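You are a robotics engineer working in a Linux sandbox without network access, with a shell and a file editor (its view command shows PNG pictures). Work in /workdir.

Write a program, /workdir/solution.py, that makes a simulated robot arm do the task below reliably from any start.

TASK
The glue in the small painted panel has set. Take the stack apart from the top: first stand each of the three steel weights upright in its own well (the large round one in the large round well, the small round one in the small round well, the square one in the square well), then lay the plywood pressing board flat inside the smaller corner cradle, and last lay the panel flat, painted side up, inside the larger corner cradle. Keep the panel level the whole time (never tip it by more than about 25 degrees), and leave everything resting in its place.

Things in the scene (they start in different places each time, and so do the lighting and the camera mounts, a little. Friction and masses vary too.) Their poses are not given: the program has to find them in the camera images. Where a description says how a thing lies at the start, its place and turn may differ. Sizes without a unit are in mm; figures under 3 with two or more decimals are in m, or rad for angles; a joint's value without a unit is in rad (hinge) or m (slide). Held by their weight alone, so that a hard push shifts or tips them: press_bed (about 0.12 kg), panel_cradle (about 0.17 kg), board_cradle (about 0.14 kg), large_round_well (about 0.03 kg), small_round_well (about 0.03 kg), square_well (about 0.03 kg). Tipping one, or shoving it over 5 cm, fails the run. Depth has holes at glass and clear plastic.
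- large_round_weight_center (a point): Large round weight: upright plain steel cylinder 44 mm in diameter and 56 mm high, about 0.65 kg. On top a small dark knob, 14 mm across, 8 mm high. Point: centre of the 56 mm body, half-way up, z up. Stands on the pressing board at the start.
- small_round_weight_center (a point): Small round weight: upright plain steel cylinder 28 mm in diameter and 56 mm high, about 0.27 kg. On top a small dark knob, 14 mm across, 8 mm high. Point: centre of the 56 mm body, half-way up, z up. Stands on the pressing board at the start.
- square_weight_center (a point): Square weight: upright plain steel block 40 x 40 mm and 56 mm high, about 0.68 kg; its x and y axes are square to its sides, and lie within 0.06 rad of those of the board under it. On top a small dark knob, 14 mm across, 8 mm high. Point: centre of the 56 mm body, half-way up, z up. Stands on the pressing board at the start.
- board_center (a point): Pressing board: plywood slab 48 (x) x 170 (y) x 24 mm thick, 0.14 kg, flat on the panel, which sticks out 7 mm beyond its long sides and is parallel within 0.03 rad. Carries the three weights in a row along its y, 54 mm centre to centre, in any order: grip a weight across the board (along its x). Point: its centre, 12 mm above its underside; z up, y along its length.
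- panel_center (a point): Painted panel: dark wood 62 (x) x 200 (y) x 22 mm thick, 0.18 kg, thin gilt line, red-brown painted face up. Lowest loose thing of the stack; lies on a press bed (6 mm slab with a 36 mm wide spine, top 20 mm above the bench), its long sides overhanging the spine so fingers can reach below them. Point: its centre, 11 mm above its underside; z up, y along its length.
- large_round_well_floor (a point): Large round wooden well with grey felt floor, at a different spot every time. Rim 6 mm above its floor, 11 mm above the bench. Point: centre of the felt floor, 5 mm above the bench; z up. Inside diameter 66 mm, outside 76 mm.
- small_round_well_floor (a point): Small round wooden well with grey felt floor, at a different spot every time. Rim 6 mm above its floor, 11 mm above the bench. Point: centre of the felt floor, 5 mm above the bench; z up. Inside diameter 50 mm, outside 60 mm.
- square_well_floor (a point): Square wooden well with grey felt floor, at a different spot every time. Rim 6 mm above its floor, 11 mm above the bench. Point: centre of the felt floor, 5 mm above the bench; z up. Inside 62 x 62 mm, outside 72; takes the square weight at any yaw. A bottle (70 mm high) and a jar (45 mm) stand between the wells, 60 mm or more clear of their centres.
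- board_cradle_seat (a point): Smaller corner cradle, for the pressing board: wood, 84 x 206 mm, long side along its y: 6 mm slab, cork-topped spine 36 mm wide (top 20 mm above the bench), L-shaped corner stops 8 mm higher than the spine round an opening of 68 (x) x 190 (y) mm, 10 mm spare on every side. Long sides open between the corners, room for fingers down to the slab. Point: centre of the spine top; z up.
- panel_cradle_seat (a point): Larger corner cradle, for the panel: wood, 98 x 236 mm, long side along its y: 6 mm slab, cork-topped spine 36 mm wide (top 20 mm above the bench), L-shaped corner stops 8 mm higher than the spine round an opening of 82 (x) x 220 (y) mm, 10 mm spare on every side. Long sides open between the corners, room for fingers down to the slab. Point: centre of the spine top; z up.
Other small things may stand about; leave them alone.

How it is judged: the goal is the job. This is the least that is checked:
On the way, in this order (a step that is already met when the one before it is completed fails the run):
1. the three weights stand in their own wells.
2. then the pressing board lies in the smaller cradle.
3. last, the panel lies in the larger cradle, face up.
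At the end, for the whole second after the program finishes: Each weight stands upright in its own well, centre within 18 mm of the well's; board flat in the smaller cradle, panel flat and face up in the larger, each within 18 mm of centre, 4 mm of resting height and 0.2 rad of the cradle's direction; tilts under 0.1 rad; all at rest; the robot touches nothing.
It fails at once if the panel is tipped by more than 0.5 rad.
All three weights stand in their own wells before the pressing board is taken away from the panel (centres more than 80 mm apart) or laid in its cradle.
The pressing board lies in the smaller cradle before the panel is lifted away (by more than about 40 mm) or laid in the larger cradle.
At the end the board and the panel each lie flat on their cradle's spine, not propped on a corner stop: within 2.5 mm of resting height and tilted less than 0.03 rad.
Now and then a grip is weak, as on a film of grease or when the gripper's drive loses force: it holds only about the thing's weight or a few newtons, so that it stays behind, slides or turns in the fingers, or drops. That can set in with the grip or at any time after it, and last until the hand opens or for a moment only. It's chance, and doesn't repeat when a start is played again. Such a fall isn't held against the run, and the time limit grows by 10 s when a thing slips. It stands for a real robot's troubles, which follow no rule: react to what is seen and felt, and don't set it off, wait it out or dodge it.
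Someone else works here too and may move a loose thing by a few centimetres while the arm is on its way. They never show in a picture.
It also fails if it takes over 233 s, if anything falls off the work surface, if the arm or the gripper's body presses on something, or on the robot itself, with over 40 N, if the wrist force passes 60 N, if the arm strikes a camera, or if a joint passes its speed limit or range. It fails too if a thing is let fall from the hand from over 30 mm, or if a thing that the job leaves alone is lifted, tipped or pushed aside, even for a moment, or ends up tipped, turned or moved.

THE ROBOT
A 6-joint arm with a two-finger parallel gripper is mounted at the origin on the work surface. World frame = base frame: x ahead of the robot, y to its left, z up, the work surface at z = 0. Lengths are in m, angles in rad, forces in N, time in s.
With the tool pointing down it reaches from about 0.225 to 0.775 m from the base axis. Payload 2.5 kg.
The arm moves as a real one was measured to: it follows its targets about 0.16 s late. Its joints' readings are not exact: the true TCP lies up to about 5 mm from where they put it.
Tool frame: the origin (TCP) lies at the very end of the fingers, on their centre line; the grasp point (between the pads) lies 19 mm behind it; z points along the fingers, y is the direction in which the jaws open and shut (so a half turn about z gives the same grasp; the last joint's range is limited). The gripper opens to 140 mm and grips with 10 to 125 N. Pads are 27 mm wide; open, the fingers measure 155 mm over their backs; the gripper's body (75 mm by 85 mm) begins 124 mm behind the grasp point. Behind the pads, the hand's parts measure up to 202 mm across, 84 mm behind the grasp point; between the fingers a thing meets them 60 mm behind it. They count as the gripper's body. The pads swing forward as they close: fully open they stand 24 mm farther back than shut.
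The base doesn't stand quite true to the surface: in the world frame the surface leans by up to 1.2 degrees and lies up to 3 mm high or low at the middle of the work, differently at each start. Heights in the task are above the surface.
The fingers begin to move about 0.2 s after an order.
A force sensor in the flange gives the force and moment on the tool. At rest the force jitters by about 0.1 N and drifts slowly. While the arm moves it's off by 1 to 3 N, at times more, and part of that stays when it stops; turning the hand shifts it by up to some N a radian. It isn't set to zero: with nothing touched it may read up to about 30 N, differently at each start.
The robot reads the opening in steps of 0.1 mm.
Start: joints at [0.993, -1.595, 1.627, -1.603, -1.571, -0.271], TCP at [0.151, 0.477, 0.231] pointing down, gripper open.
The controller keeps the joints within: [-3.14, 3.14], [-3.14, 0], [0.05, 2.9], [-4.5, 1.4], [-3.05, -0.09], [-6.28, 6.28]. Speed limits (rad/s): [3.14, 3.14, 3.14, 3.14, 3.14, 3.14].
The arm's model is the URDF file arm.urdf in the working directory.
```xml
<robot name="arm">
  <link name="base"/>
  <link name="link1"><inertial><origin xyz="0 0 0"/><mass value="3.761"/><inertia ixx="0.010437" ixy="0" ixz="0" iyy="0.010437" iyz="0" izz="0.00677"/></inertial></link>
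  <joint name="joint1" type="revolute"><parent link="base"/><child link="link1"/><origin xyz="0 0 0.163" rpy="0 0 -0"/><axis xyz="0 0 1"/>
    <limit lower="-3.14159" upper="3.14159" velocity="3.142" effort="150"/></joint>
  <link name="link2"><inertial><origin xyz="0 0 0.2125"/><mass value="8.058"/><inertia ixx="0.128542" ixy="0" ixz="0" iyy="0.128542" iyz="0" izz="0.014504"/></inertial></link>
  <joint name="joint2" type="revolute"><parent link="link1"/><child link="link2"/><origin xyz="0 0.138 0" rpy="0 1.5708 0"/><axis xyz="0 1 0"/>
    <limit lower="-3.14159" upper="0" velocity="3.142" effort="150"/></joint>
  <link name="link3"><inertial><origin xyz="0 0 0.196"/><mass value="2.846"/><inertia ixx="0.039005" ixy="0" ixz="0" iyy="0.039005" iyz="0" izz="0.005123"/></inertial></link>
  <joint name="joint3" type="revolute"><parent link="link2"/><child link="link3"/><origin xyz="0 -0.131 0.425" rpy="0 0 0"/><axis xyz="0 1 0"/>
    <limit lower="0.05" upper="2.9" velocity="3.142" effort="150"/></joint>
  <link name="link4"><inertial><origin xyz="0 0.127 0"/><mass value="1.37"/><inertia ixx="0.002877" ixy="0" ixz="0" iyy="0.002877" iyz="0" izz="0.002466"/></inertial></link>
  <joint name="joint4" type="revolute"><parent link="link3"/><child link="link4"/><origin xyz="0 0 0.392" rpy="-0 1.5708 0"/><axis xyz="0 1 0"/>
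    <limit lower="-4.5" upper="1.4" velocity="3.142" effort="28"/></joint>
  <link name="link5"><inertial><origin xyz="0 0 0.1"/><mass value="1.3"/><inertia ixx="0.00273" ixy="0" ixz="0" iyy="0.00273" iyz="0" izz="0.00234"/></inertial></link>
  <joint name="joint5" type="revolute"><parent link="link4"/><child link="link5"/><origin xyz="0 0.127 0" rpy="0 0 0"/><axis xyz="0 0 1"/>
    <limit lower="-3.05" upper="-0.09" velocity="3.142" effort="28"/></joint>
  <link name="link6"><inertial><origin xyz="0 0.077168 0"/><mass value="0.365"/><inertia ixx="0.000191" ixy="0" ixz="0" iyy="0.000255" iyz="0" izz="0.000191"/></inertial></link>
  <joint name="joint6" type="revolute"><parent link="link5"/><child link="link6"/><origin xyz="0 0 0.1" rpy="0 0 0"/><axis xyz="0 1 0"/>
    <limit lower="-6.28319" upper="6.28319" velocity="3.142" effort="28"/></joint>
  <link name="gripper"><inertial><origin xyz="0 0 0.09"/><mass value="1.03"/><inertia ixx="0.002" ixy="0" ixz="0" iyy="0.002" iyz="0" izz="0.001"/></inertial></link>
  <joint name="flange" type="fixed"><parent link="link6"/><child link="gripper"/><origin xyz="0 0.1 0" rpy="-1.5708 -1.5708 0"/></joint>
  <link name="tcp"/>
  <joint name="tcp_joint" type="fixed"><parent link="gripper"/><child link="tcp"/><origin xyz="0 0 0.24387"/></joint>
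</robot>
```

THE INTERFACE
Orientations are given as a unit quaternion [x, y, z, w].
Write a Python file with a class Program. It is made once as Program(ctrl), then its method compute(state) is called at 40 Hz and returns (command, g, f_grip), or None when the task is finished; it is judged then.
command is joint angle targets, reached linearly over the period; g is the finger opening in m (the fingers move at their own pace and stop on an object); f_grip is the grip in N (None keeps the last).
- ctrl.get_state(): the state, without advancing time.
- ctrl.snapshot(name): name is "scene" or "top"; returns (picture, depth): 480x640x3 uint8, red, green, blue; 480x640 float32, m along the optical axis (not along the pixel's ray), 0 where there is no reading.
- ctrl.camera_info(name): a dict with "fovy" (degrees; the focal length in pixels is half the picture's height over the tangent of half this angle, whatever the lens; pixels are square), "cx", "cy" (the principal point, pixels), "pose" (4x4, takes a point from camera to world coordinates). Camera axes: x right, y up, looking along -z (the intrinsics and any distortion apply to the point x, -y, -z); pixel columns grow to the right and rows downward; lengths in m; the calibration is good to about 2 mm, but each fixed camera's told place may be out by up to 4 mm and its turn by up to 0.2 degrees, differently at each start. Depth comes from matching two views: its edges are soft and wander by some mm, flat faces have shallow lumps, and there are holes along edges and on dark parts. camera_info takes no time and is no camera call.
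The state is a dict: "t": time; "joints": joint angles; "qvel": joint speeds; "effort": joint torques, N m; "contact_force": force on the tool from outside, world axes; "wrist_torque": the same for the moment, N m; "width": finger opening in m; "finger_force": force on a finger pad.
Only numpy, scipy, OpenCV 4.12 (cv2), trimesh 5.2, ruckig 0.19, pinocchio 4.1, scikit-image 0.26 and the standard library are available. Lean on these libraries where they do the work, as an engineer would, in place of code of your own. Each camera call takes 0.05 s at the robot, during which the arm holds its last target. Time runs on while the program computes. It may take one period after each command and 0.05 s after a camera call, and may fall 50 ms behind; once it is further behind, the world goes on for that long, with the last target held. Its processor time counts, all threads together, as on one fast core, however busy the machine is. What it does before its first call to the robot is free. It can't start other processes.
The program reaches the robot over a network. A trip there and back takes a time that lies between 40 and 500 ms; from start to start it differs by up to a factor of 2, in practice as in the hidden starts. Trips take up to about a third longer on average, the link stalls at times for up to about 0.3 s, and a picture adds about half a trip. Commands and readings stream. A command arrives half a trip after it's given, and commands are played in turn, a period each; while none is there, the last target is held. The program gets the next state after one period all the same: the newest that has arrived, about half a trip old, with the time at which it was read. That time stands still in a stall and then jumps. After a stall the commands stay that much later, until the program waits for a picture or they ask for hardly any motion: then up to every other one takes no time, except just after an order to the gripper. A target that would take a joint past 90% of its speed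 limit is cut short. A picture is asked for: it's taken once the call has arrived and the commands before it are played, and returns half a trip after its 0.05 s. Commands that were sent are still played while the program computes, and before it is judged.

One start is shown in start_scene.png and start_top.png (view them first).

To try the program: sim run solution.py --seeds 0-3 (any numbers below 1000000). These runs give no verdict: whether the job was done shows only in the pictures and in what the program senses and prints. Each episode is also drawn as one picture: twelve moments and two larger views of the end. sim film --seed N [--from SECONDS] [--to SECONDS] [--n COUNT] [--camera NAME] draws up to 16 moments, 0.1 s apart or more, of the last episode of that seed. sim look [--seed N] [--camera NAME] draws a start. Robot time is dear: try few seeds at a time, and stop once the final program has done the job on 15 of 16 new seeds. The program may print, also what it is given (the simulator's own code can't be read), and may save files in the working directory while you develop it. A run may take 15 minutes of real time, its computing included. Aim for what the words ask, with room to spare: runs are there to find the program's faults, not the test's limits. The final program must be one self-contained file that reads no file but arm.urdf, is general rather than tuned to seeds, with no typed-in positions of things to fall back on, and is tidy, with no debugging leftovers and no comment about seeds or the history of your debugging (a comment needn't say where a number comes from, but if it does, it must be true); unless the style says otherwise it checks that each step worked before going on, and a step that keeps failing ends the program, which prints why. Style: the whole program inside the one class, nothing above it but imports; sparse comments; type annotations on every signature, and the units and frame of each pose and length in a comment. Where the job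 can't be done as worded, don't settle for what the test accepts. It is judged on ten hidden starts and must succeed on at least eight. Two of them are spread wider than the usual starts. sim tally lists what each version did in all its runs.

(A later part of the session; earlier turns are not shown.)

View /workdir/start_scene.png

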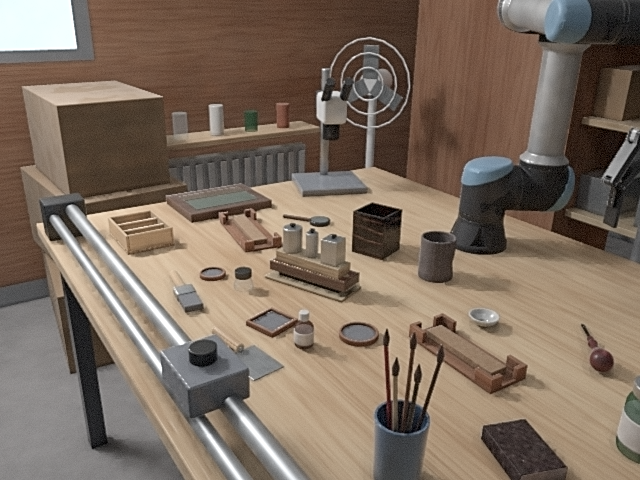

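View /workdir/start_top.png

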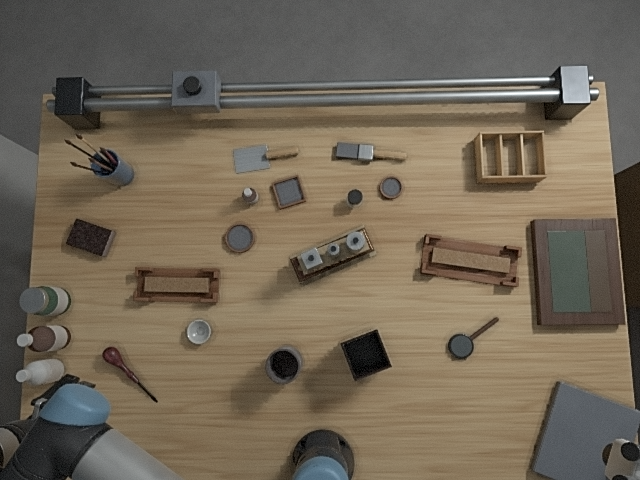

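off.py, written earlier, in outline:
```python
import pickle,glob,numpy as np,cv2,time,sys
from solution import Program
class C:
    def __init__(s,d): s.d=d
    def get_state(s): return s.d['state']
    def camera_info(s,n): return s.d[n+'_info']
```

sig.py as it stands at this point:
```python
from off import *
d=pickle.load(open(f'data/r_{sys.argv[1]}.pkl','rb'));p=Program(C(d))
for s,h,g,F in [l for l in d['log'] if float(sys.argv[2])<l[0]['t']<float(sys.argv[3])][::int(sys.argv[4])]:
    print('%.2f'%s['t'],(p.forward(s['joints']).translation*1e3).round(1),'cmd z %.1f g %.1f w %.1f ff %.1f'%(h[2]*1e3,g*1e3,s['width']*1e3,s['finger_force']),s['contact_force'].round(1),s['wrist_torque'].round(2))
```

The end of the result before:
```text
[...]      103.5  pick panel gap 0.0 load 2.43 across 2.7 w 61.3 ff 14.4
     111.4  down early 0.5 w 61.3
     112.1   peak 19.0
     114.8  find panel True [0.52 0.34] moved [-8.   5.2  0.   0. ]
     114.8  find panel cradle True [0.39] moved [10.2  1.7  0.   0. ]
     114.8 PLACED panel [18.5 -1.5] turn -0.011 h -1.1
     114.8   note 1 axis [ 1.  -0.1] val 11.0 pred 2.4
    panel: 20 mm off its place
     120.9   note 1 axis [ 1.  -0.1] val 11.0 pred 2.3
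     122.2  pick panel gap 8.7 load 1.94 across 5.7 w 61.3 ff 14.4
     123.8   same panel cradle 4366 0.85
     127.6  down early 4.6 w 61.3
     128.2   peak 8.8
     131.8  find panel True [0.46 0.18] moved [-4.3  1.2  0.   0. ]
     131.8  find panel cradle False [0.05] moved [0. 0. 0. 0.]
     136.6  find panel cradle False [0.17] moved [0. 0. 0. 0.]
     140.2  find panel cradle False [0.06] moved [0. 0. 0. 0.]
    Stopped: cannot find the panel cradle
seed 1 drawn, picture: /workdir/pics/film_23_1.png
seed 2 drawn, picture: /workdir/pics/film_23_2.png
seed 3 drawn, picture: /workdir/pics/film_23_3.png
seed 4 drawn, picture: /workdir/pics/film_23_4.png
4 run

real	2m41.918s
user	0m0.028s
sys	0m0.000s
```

```bash
cd /workdir; cat > v8.py <<'E'
from off import *
rows=[]
for k,tb,tp in (('3340034',83,104),('3187063',105,127),('3128795',82,103),('3302360',95,114)):
    d=pickle.load(open(f'data/r_{k}.pkl','rb'));p=Program(C(d));L=[e for e in d['ev'] if e[0]=='look'];p.digest(L[0][2],L[0][3],True)
    for t,names in ((tb,['panel','board cradle']),(tp,['panel cradle'])):
        e=min(L,key=lambda e:abs(e[1]-t));p.joints=e[4];p.digest(e[2],e[3],False)
        for n in names:
            c=e[5][n];g=np.stack(np.meshgrid(np.arange(-.07,.07,.0009),np.arange(-.14,.14,.0009),indexing='ij'),-1)+c[:2];P=p.project(np.dstack([g,np.full(g.shape[:2],.042)]))
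            r=lambda im:cv2.remap(im,P,None,cv2.INTER_CUBIC)
            cm=lambda a:cv2.applyColorMap(np.uint8(np.clip(a,0,1)*255),cv2.COLORMAP_TURBO)
            rows.append(np.hstack([cv2.convertScaleAbs(r(e[2][...,::-1].copy()),alpha=1.5),cm((r(p.layers[2])+.1)/.4),cm((r(p.layers[3]))/.05)]))
cv2.imwrite('m.png',cv2.resize(np.vstack([np.hstack(rows[i:i+2]) for i in range(0,12,2)]),None,fx=1.1,fy=1.1))
cv2.imwrite('z.png',cv2.resize(np.vstack([np.hstack([r[:,:312] for r in rows[i:i+3]]) for i in range(0,12,3)]),None,fx=2,fy=2,interpolation=cv2.INTER_CUBIC))
E
python v8.py; python sig.py 3187063 29 38 8;python sig.py 3302360 68 76 8
```

View /workdir/m.png

View /workdir/z.png

```text
29.02 [447.3  80.5  83.2] cmd z 80.2 g 32.0 w 47.5 ff 0.0 [ -0.3  -2.8 -10.4] [ 0.02  0.16 -0.04]
29.19 [447.6  80.4  83.4] cmd z 80.2 g 32.0 w 43.0 ff 21.0 [-0.6 -2.8 -4.2] [ 0.12  0.28 -0.05]
29.43 [447.6  80.4  83.4] cmd z 80.2 g 32.0 w 43.0 ff 21.8 [ 0.4 -3.  -8.1] [ 0.01 -0.19 -0.05]
29.69 [447.5  80.4  83.4] cmd z 83.0 g 32.0 w 43.4 ff 15.2 [ 0.8 -3.1 -9. ] [-0.02 -0.29 -0.06]
29.88 [447.6  80.4  83.4] cmd z 90.3 g 32.0 w 43.4 ff 15.2 [ 1.  -3.1 -8.9] [-0.01 -0.3  -0.06]
30.07 [447.3  80.4  83.6] cmd z 92.2 g 32.0 w 43.4 ff 15.0 [  1.1  -3.3 -12.1] [-0.04 -0.32 -0.04]
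30.23 [447.3  80.4  86.7] cmd z 92.2 g 32.0 w 43.4 ff 14.0 [  0.7  -2.5 -12.1] [-0.03 -0.3  -0.04]
30.47 [447.3  80.3  93.6] cmd z 92.2 g 32.0 w 43.4 ff 12.0 [  0.3  -3.  -12.1] [-0.   -0.06 -0.05]
30.63 [447.3  80.3  95. ] cmd z 92.2 g 32.0 w 43.2 ff 15.1 [  0.2  -2.8 -12.6] [-0.02 -0.15 -0.03]
30.87 [447.3  80.3  95.2] cmd z 92.2 g 32.0 w 43.2 ff 15.1 [  0.9  -2.8 -12.7] [-0.03 -0.25 -0.05]
31.07 [447.3  80.3  95.2] cmd z 92.2 g 32.0 w 43.2 ff 15.1 [  0.9  -2.8 -12.9] [-0.03 -0.27 -0.03]
31.29 [447.3  80.3  95.2] cmd z 92.2 g 32.0 w 43.2 ff 15.1 [  0.9  -2.9 -12.6] [-0.02 -0.27 -0.05]
31.48 [447.3  80.3  95.2] cmd z 90.2 g 32.0 w 43.2 ff 15.1 [  1.   -2.9 -12.9] [-0.02 -0.24 -0.04]
31.66 [447.3  80.3  95.2] cmd z 86.8 g 32.0 w 43.2 ff 15.1 [  1.   -2.8 -12.4] [-0.03 -0.26 -0.05]
31.88 [447.4  80.3  95. ] cmd z 85.2 g 32.0 w 43.2 ff 15.4 [-0.1 -2.5 -9.7] [ 0.02  0.14 -0.04]
32.04 [447.4  80.3  93.1] cmd z 84.8 g 32.0 w 43.2 ff 16.0 [-0.4 -2.5 -9.2] [ 0.03  0.09 -0.04]
32.27 [447.4  80.4  89.5] cmd z 84.3 g 32.0 w 43.2 ff 17.4 [ 0.3 -2.5 -9.2] [ 0.02  0.04 -0.04]
32.48 [447.4  80.4  88.2] cmd z 83.7 g 32.0 w 43.2 ff 15.9 [-0.2 -2.6 -8.9] [ 0.01  0.05 -0.04]
32.64 [447.4  80.4  87.7] cmd z 83.1 g 32.0 w 43.2 ff 15.2 [-0.3 -2.6 -9.2] [ 0.02  0.04 -0.04]
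32.85 [447.4  80.4  87.2] cmd z 82.6 g 32.0 w 43.4 ff 15.2 [-0.2 -2.4 -9. ] [ 0.02  0.04 -0.03]
33.08 [447.4  80.4  86.6] cmd z 82.0 g 32.0 w 43.4 ff 15.2 [-0.1 -2.7 -8.7] [ 0.01  0.05 -0.04]
33.25 [447.4  80.4  86.1] cmd z 81.4 g 32.0 w 43.4 ff 15.2 [-0.3 -3.  -9. ] [ 0.02  0.04 -0.04]
33.50 [447.4  80.4  85.4] cmd z 80.8 g 32.0 w 43.4 ff 15.2 [-0.4 -2.6 -8.9] [ 0.01  0.04 -0.04]
33.67 [447.4  80.4  85. ] cmd z 80.3 g 32.0 w 43.4 ff 15.2 [-0.3 -2.5 -8.9] [ 0.02  0.03 -0.05]
33.89 [447.4  80.4  84.4] cmd z 79.7 g 32.0 w 43.4 ff 15.2 [-0.3 -2.8 -8.7] [ 0.02  0.03 -0.04]
34.04 [447.4  80.4  84. ] cmd z 79.1 g 32.0 w 43.4 ff 15.2 [ 0.2 -2.7 -9.1] [ 0.02  0.03 -0.04]
34.27 [447.4  80.4  83.3] cmd z 78.6 g 32.0 w 43.4 ff 15.2 [ 0.3 -2.8 -9.2] [ 0.02  0.04 -0.04]
34.43 [447.4  80.4  82.9] cmd z 78.0 g 32.0 w 43.4 ff 15.2 [ 0.5 -2.6 -9. ] [ 0.02  0.03 -0.04]
34.67 [447.4  80.5  82.2] cmd z 77.4 g 32.0 w 43.4 ff 15.2 [ 0.  -2.7 -9.2] [ 0.01  0.02 -0.05]
34.86 [447.4  80.5  81.7] cmd z 76.8 g 32.0 w 43.4 ff 15.2 [ 0.1 -2.8 -9.4] [ 0.02  0.03 -0.05]
35.02 [447.4  80.5  81.2] cmd z 76.3 g 32.0 w 43.4 ff 15.2 [-0.2 -2.7 -9.4] [ 0.02  0.02 -0.03]
35.27 [447.4  80.5  80.5] cmd z 75.7 g 32.0 w 43.4 ff 15.2 [ 0.2 -2.7 -9.2] [ 0.    0.02 -0.03]
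35.49 [447.4  80.5  79.9] cmd z 75.1 g 32.0 w 43.4 ff 15.2 [ 0.3 -2.8 -9.1] [ 0.01  0.02 -0.04]
35.69 [447.4  80.5  79.3] cmd z 74.6 g 32.0 w 43.4 ff 15.2 [ 0.5 -2.7 -9.5] [ 0.01  0.02 -0.04]
35.86 [447.5  80.5  78.8] cmd z 74.0 g 32.0 w 43.4 ff 15.2 [ 0.6 -2.7 -9. ] [ 0.02  0.03 -0.04]
36.05 [447.5  80.5  78.3] cmd z 73.4 g 32.0 w 43.4 ff 15.2 [ 0.3 -2.7 -9.2] [ 0.02  0.01 -0.04]
36.27 [447.5  80.5  77.7] cmd z 72.8 g 32.0 w 43.4 ff 15.2 [-0.  -2.5 -9.1] [ 0.01  0.01 -0.04]
36.48 [447.5  80.5  77.1] cmd z 72.3 g 32.0 w 43.4 ff 15.2 [-0.1 -2.7 -9. ] [ 0.    0.01 -0.04]
36.64 [447.5  80.5  76.6] cmd z 72.2 g 32.0 w 43.5 ff 15.2 [-0.1 -2.8 -9.3] [ 0.01  0.   -0.05]
36.86 [447.5  80.5  76. ] cmd z 72.2 g 32.0 w 43.5 ff 15.2 [ 0.1 -2.7 -9.1] [ 0.01  0.01 -0.04]
37.08 [447.5  80.6  75.4] cmd z 72.2 g 32.0 w 43.5 ff 15.2 [ 0.2 -2.6 -9.1] [ 0.01 -0.01 -0.04]
37.27 [447.5  80.6  75.3] cmd z 72.2 g 32.0 w 43.5 ff 15.2 [ 0.2 -2.4 -9.1] [ 0.    0.   -0.05]
37.48 [447.5  80.6  75.3] cmd z 72.2 g 64.0 w 43.5 ff 15.2 [ 0.4 -2.4 -9. ] [ 0.    0.02 -0.04]
37.59 [447.5  80.5  75.3] cmd z 72.2 g 64.0 w 43.5 ff 15.2 [ 0.3 -2.6 -8.9] [ 0.    0.01 -0.04]
37.89 [447.4  80.6  75.3] cmd z 72.2 g 64.0 w 49.4 ff 0.0 [ -0.2  -2.5 -10.3] [ 0.02  0.17 -0.04]
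68.01 [467.5  73.7  50.9] cmd z 46.4 g 52.0 w 65.2 ff 0.0 [-8.4 -1.2 -2.4] [-0.02  0.25 -0.08]
68.21 [467.5  73.7  50.9] cmd z 46.4 g 46.0 w 59.2 ff 0.0 [-8.3 -1.2 -2.5] [-0.03  0.24 -0.08]
68.40 [467.5  73.7  50.9] cmd z 46.4 g 40.0 w 53.7 ff 0.0 [-8.4 -1.2 -2.4] [-0.02  0.24 -0.1 ]
68.55 [467.5  73.7  50.9] cmd z 46.4 g 36.0 w 49.2 ff 0.0 [-8.2 -1.1 -2.2] [-0.02  0.25 -0.09]
68.78 [467.6  73.7  51. ] cmd z 46.4 g 36.0 w 47.4 ff 13.8 [-8.9 -1.3  0.1] [-0.02  0.47 -0.08]
69.01 [467.5  73.7  51. ] cmd z 47.9 g 36.0 w 47.7 ff 4.9 [-8.3 -1.2 -2.3] [-0.02  0.16 -0.09]
69.18 [467.5  73.7  51. ] cmd z 55.1 g 36.0 w 47.8 ff 4.9 [-7.9 -1.5 -2.9] [-0.03  0.08 -0.08]
69.40 [467.5  73.7  53. ] cmd z 58.4 g 36.0 w 47.7 ff 4.6 [-7.8 -1.2 -2.8] [-0.04  0.09 -0.08]
69.59 [467.6  73.7  59.1] cmd z 58.4 g 36.0 w 47.7 ff 4.0 [-8.6 -1.6 -3.3] [ 0.    0.33 -0.09]
69.82 [467.6  73.7  62.5] cmd z 58.4 g 36.0 w 47.7 ff 4.9 [-8.4 -1.1 -3.1] [-0.01  0.3  -0.08]
70.02 [467.6  73.7  62.9] cmd z 58.4 g 36.0 w 47.7 ff 4.9 [-7.9 -1.2 -3.4] [-0.03  0.16 -0.09]
70.19 [467.6  73.7  62.9] cmd z 58.4 g 36.0 w 47.7 ff 4.9 [-8.  -1.  -3.4] [-0.02  0.16 -0.09]
70.40 [467.6  73.7  62.9] cmd z 57.8 g 36.0 w 47.7 ff 4.9 [-7.8 -1.2 -3.1] [-0.03  0.16 -0.09]
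70.42 [467.6  73.7  62.9] cmd z 56.1 g 36.0 w 47.7 ff 4.9 [-8.  -1.1 -3.4] [-0.02  0.17 -0.09]
70.78 [467.6  73.7  62.8] cmd z 54.3 g 36.0 w 47.7 ff 5.0 [-8.3 -1.4 -2.3] [-0.01  0.29 -0.09]
71.01 [467.6  73.7  61.6] cmd z 52.5 g 36.0 w 47.7 ff 5.2 [-8.2 -1.2 -2.4] [ 0.    0.29 -0.09]
71.22 [467.6  73.7  59.8] cmd z 51.4 g 36.0 w 47.7 ff 5.4 [-8.6 -1.6 -1.9] [-0.02  0.28 -0.1 ]
71.37 [467.6  73.7  58.5] cmd z 51.1 g 36.0 w 47.7 ff 5.6 [-8.5 -1.3 -1.4] [-0.02  0.28 -0.09]
71.58 [467.6  73.7  56.6] cmd z 50.4 g 36.0 w 47.7 ff 4.9 [-8.5 -1.1 -2. ] [-0.02  0.25 -0.09]
71.78 [467.6  73.7  55.8] cmd z 49.7 g 36.0 w 47.7 ff 4.9 [-8.7 -1.1 -1.5] [-0.02  0.27 -0.1 ]
72.01 [467.6  73.7  55. ] cmd z 49.0 g 36.0 w 47.7 ff 4.9 [-8.7 -1.  -1.4] [-0.02  0.26 -0.09]
72.18 [467.6  73.7  54.4] cmd z 48.2 g 36.0 w 47.7 ff 4.9 [-9.  -0.8 -1.4] [-0.01  0.27 -0.09]
72.41 [467.5  73.7  53.6] cmd z 47.5 g 36.0 w 47.7 ff 4.9 [-8.9 -1.3 -1.8] [-0.02  0.26 -0.09]
72.61 [467.5  73.7  52.8] cmd z 46.8 g 36.0 w 47.7 ff 4.9 [-8.6 -1.2 -1.6] [-0.03  0.25 -0.08]
72.81 [467.5  73.7  52.1] cmd z 46.1 g 36.0 w 47.7 ff 4.9 [-8.6 -1.1 -1.3] [-0.03  0.24 -0.08]
72.99 [467.5  73.7  51.6] cmd z 45.4 g 36.0 w 47.7 ff 4.9 [-8.3 -1.9 -1.5] [-0.06  0.24 -0.08]
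73.18 [467.5  73.7  51. ] cmd z 44.7 g 36.0 w 47.8 ff 4.9 [-8.  -1.8 -1.6] [-0.04  0.23 -0.08]
73.39 [467.5  73.7  50.2] cmd z 43.9 g 36.0 w 47.8 ff 4.9 [-8.2 -1.5 -1.6] [-0.03  0.23 -0.09]
73.61 [467.5  73.7  49.5] cmd z 43.2 g 36.0 w 47.8 ff 4.9 [-8.1 -1.4 -1.8] [-0.03  0.23 -0.09]
73.79 [467.5  73.7  48.8] cmd z 42.5 g 36.0 w 47.8 ff 4.9 [-8.3 -1.4 -1.3] [-0.03  0.23 -0.08]
74.00 [467.5  73.7  48.1] cmd z 41.8 g 36.0 w 47.8 ff 4.9 [-8.6 -1.2 -1.6] [-0.03  0.23 -0.08]
74.21 [467.5  73.7  47.3] cmd z 41.1 g 36.0 w 47.8 ff 4.9 [-8.6 -1.  -1.5] [-0.02  0.23 -0.09]
74.36 [467.5  73.7  46.8] cmd z 40.4 g 36.0 w 47.8 ff 4.9 [-8.8 -1.2 -1.6] [-0.01  0.23 -0.09]
74.60 [467.5  73.7  45.9] cmd z 39.6 g 36.0 w 47.8 ff 4.9 [-8.4 -1.3 -1.8] [-0.02  0.22 -0.08]
74.78 [467.5  73.7  45.3] cmd z 38.9 g 36.0 w 47.8 ff 4.9 [-8.3 -1.2 -1.7] [-0.03  0.22 -0.09]
74.80 [467.5  73.7  45.2] cmd z 38.4 g 36.0 w 47.8 ff 4.9 [-8.3 -1.3 -1.7] [-0.02  0.23 -0.09]
75.22 [468.2  73.5  44.6] cmd z 40.3 g 68.0 w 48.0 ff 7.4 [-9.2 -1.3 11.1] [-0.05  0.64 -0.09]
75.41 [468.6  73.5  44.5] cmd z 40.3 g 68.0 w 48.4 ff 9.8 [-8.9 -1.3 17.3] [-0.05  0.69 -0.09]
75.61 [468.1  73.6  44.9] cmd z 40.3 g 68.0 w 47.4 ff 16.8 [-6.6 -1.5  0.4] [-0.13 -0.33 -0.07]
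75.80 [467.4  73.7  44.7] cmd z 40.3 g 68.0 w 67.5 ff 0.0 [-8.6 -1.2 -2.5] [-0.02  0.26 -0.09]
```

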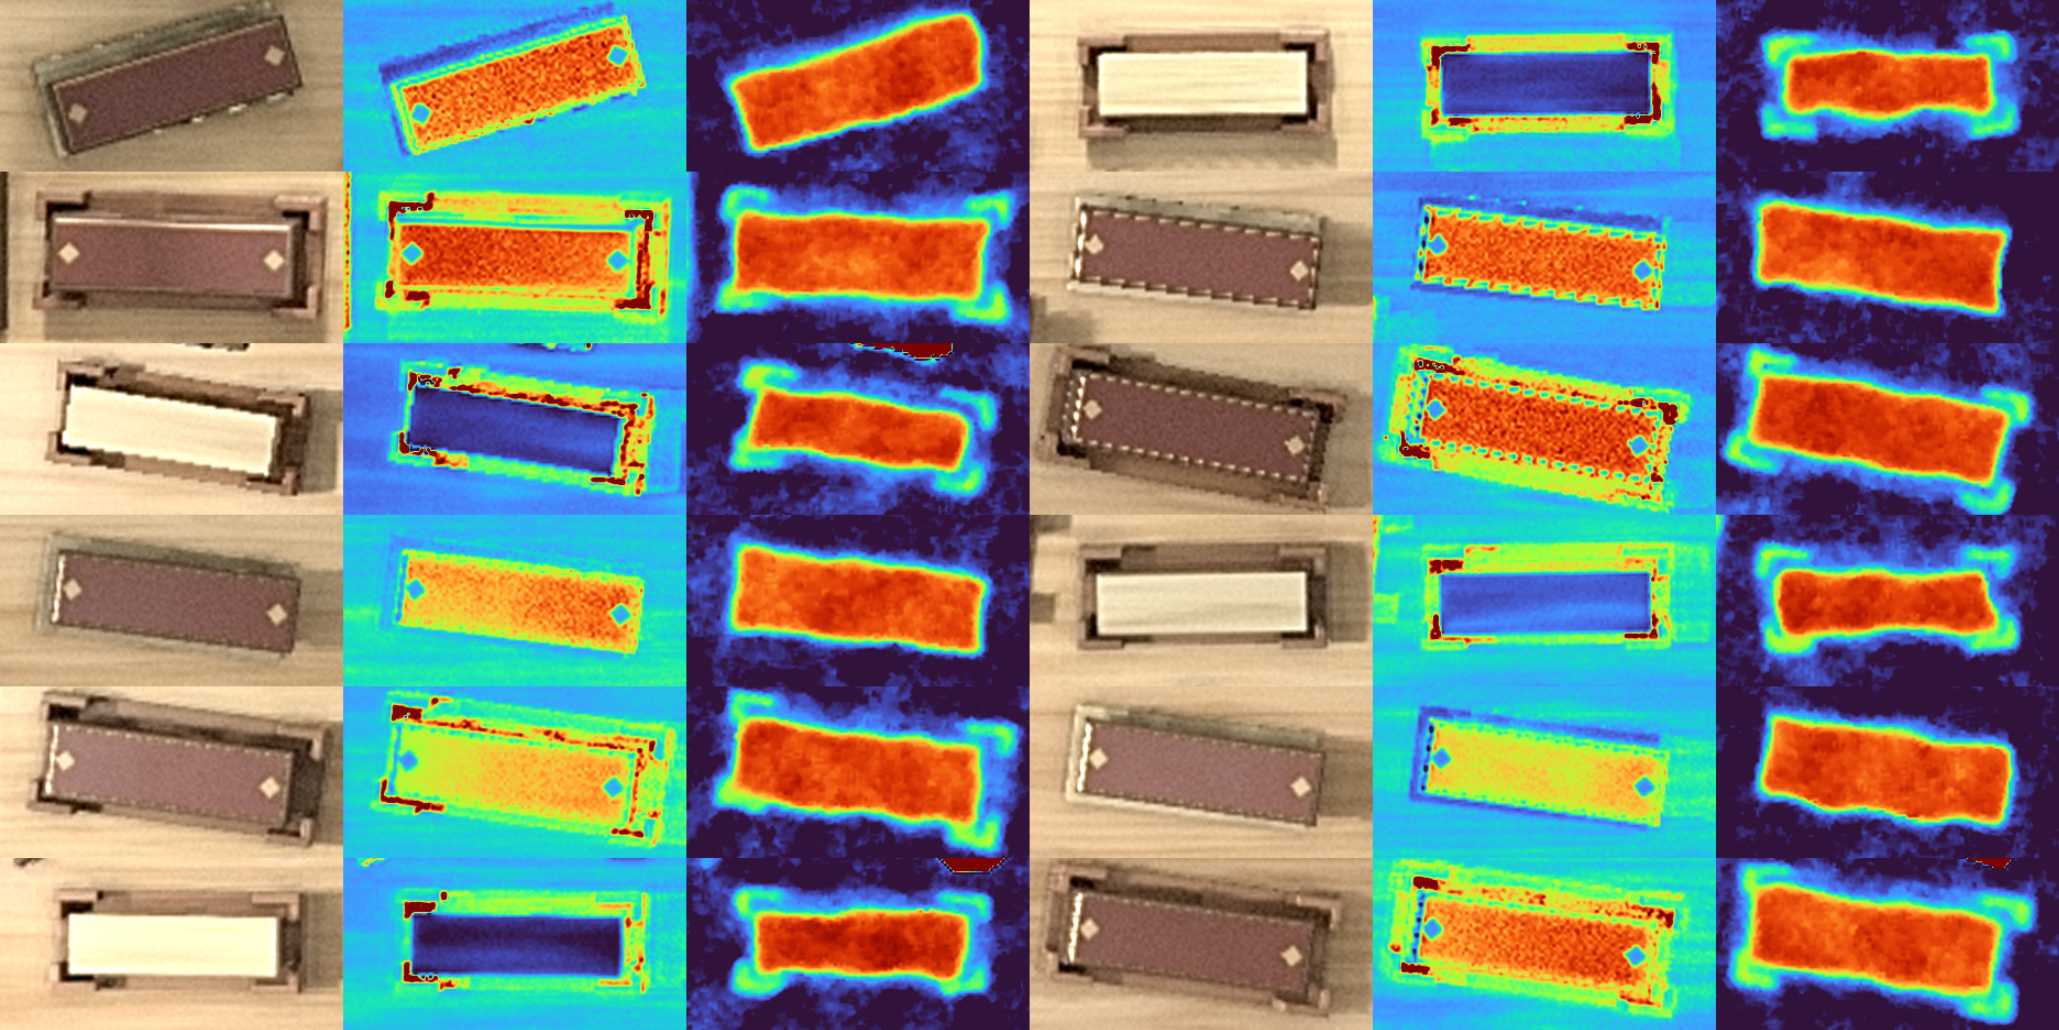

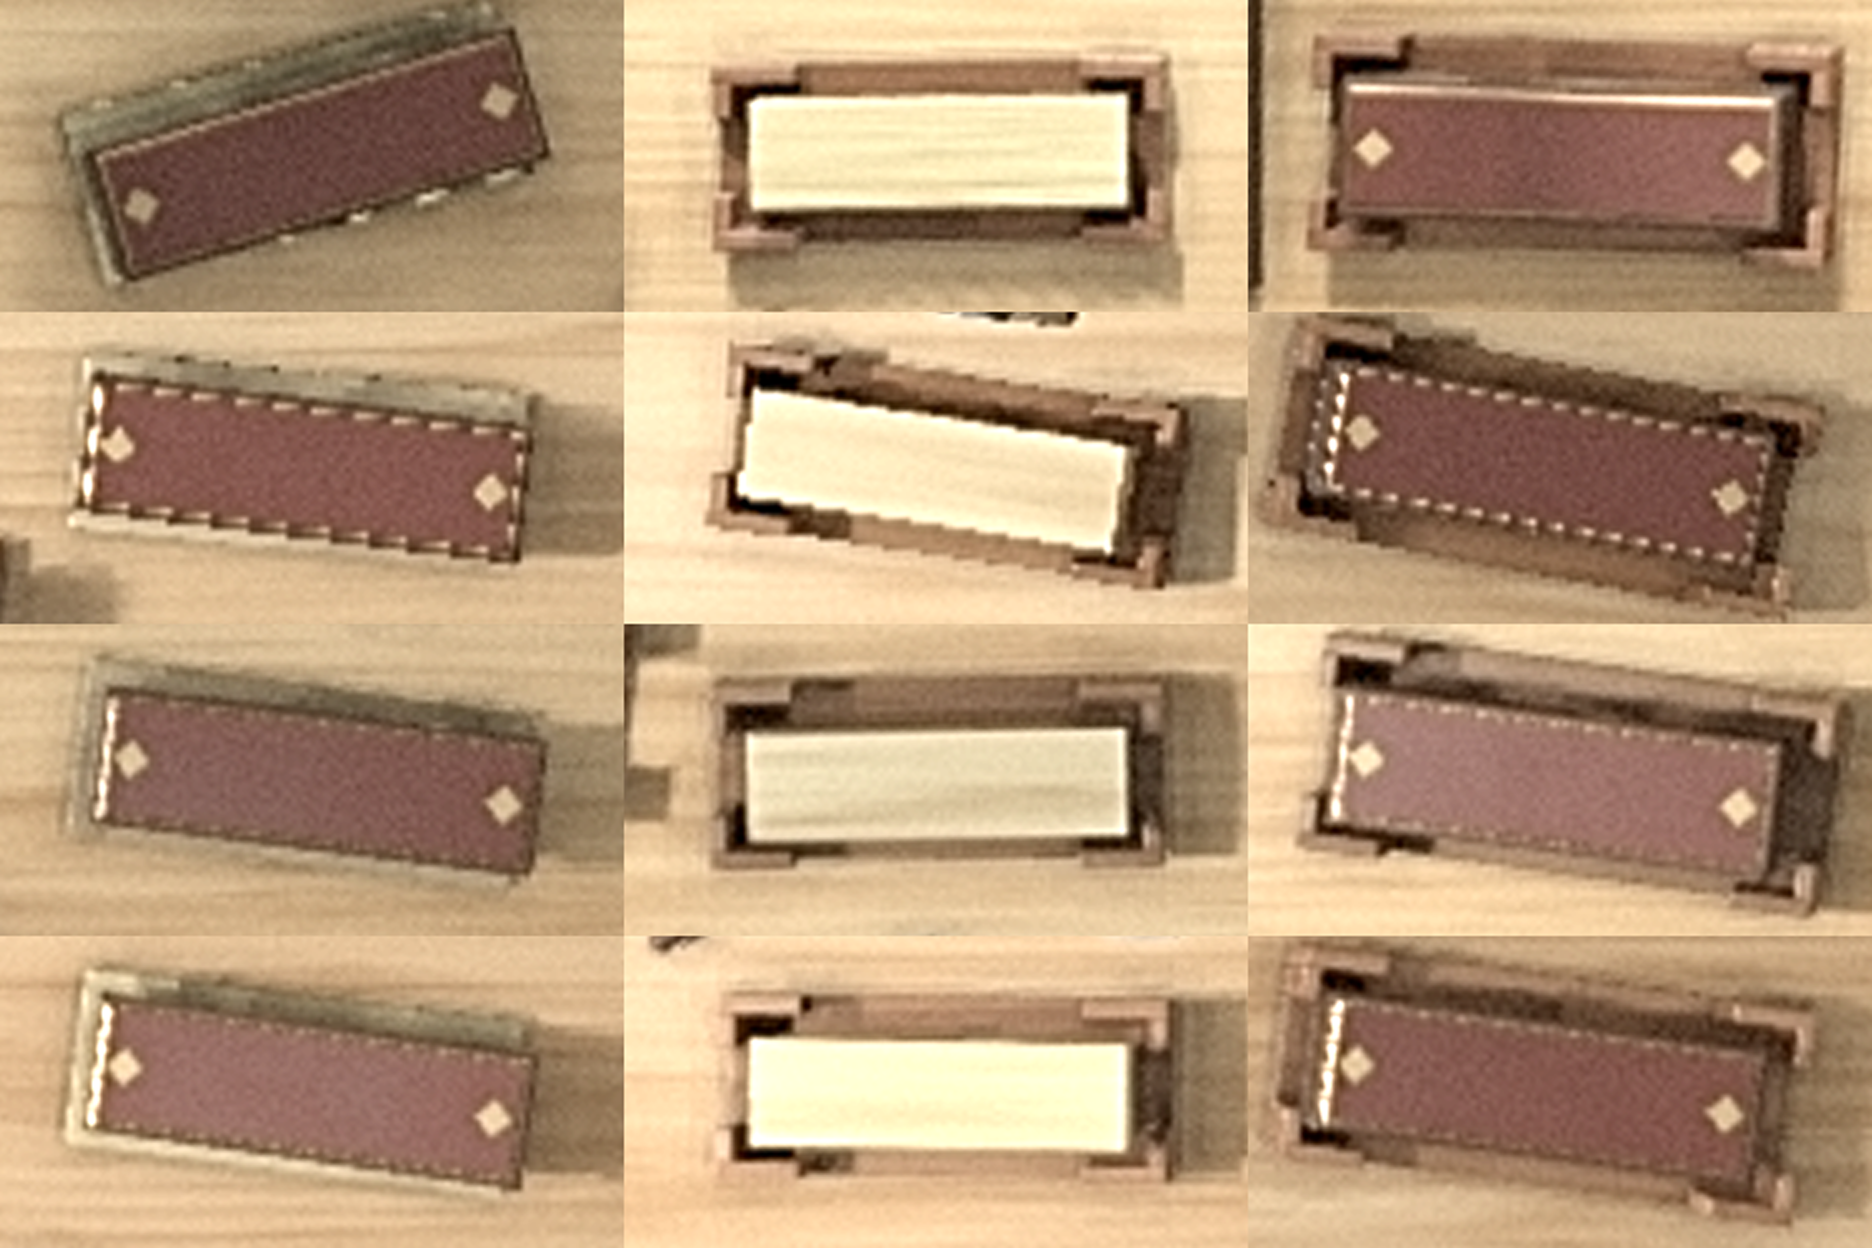

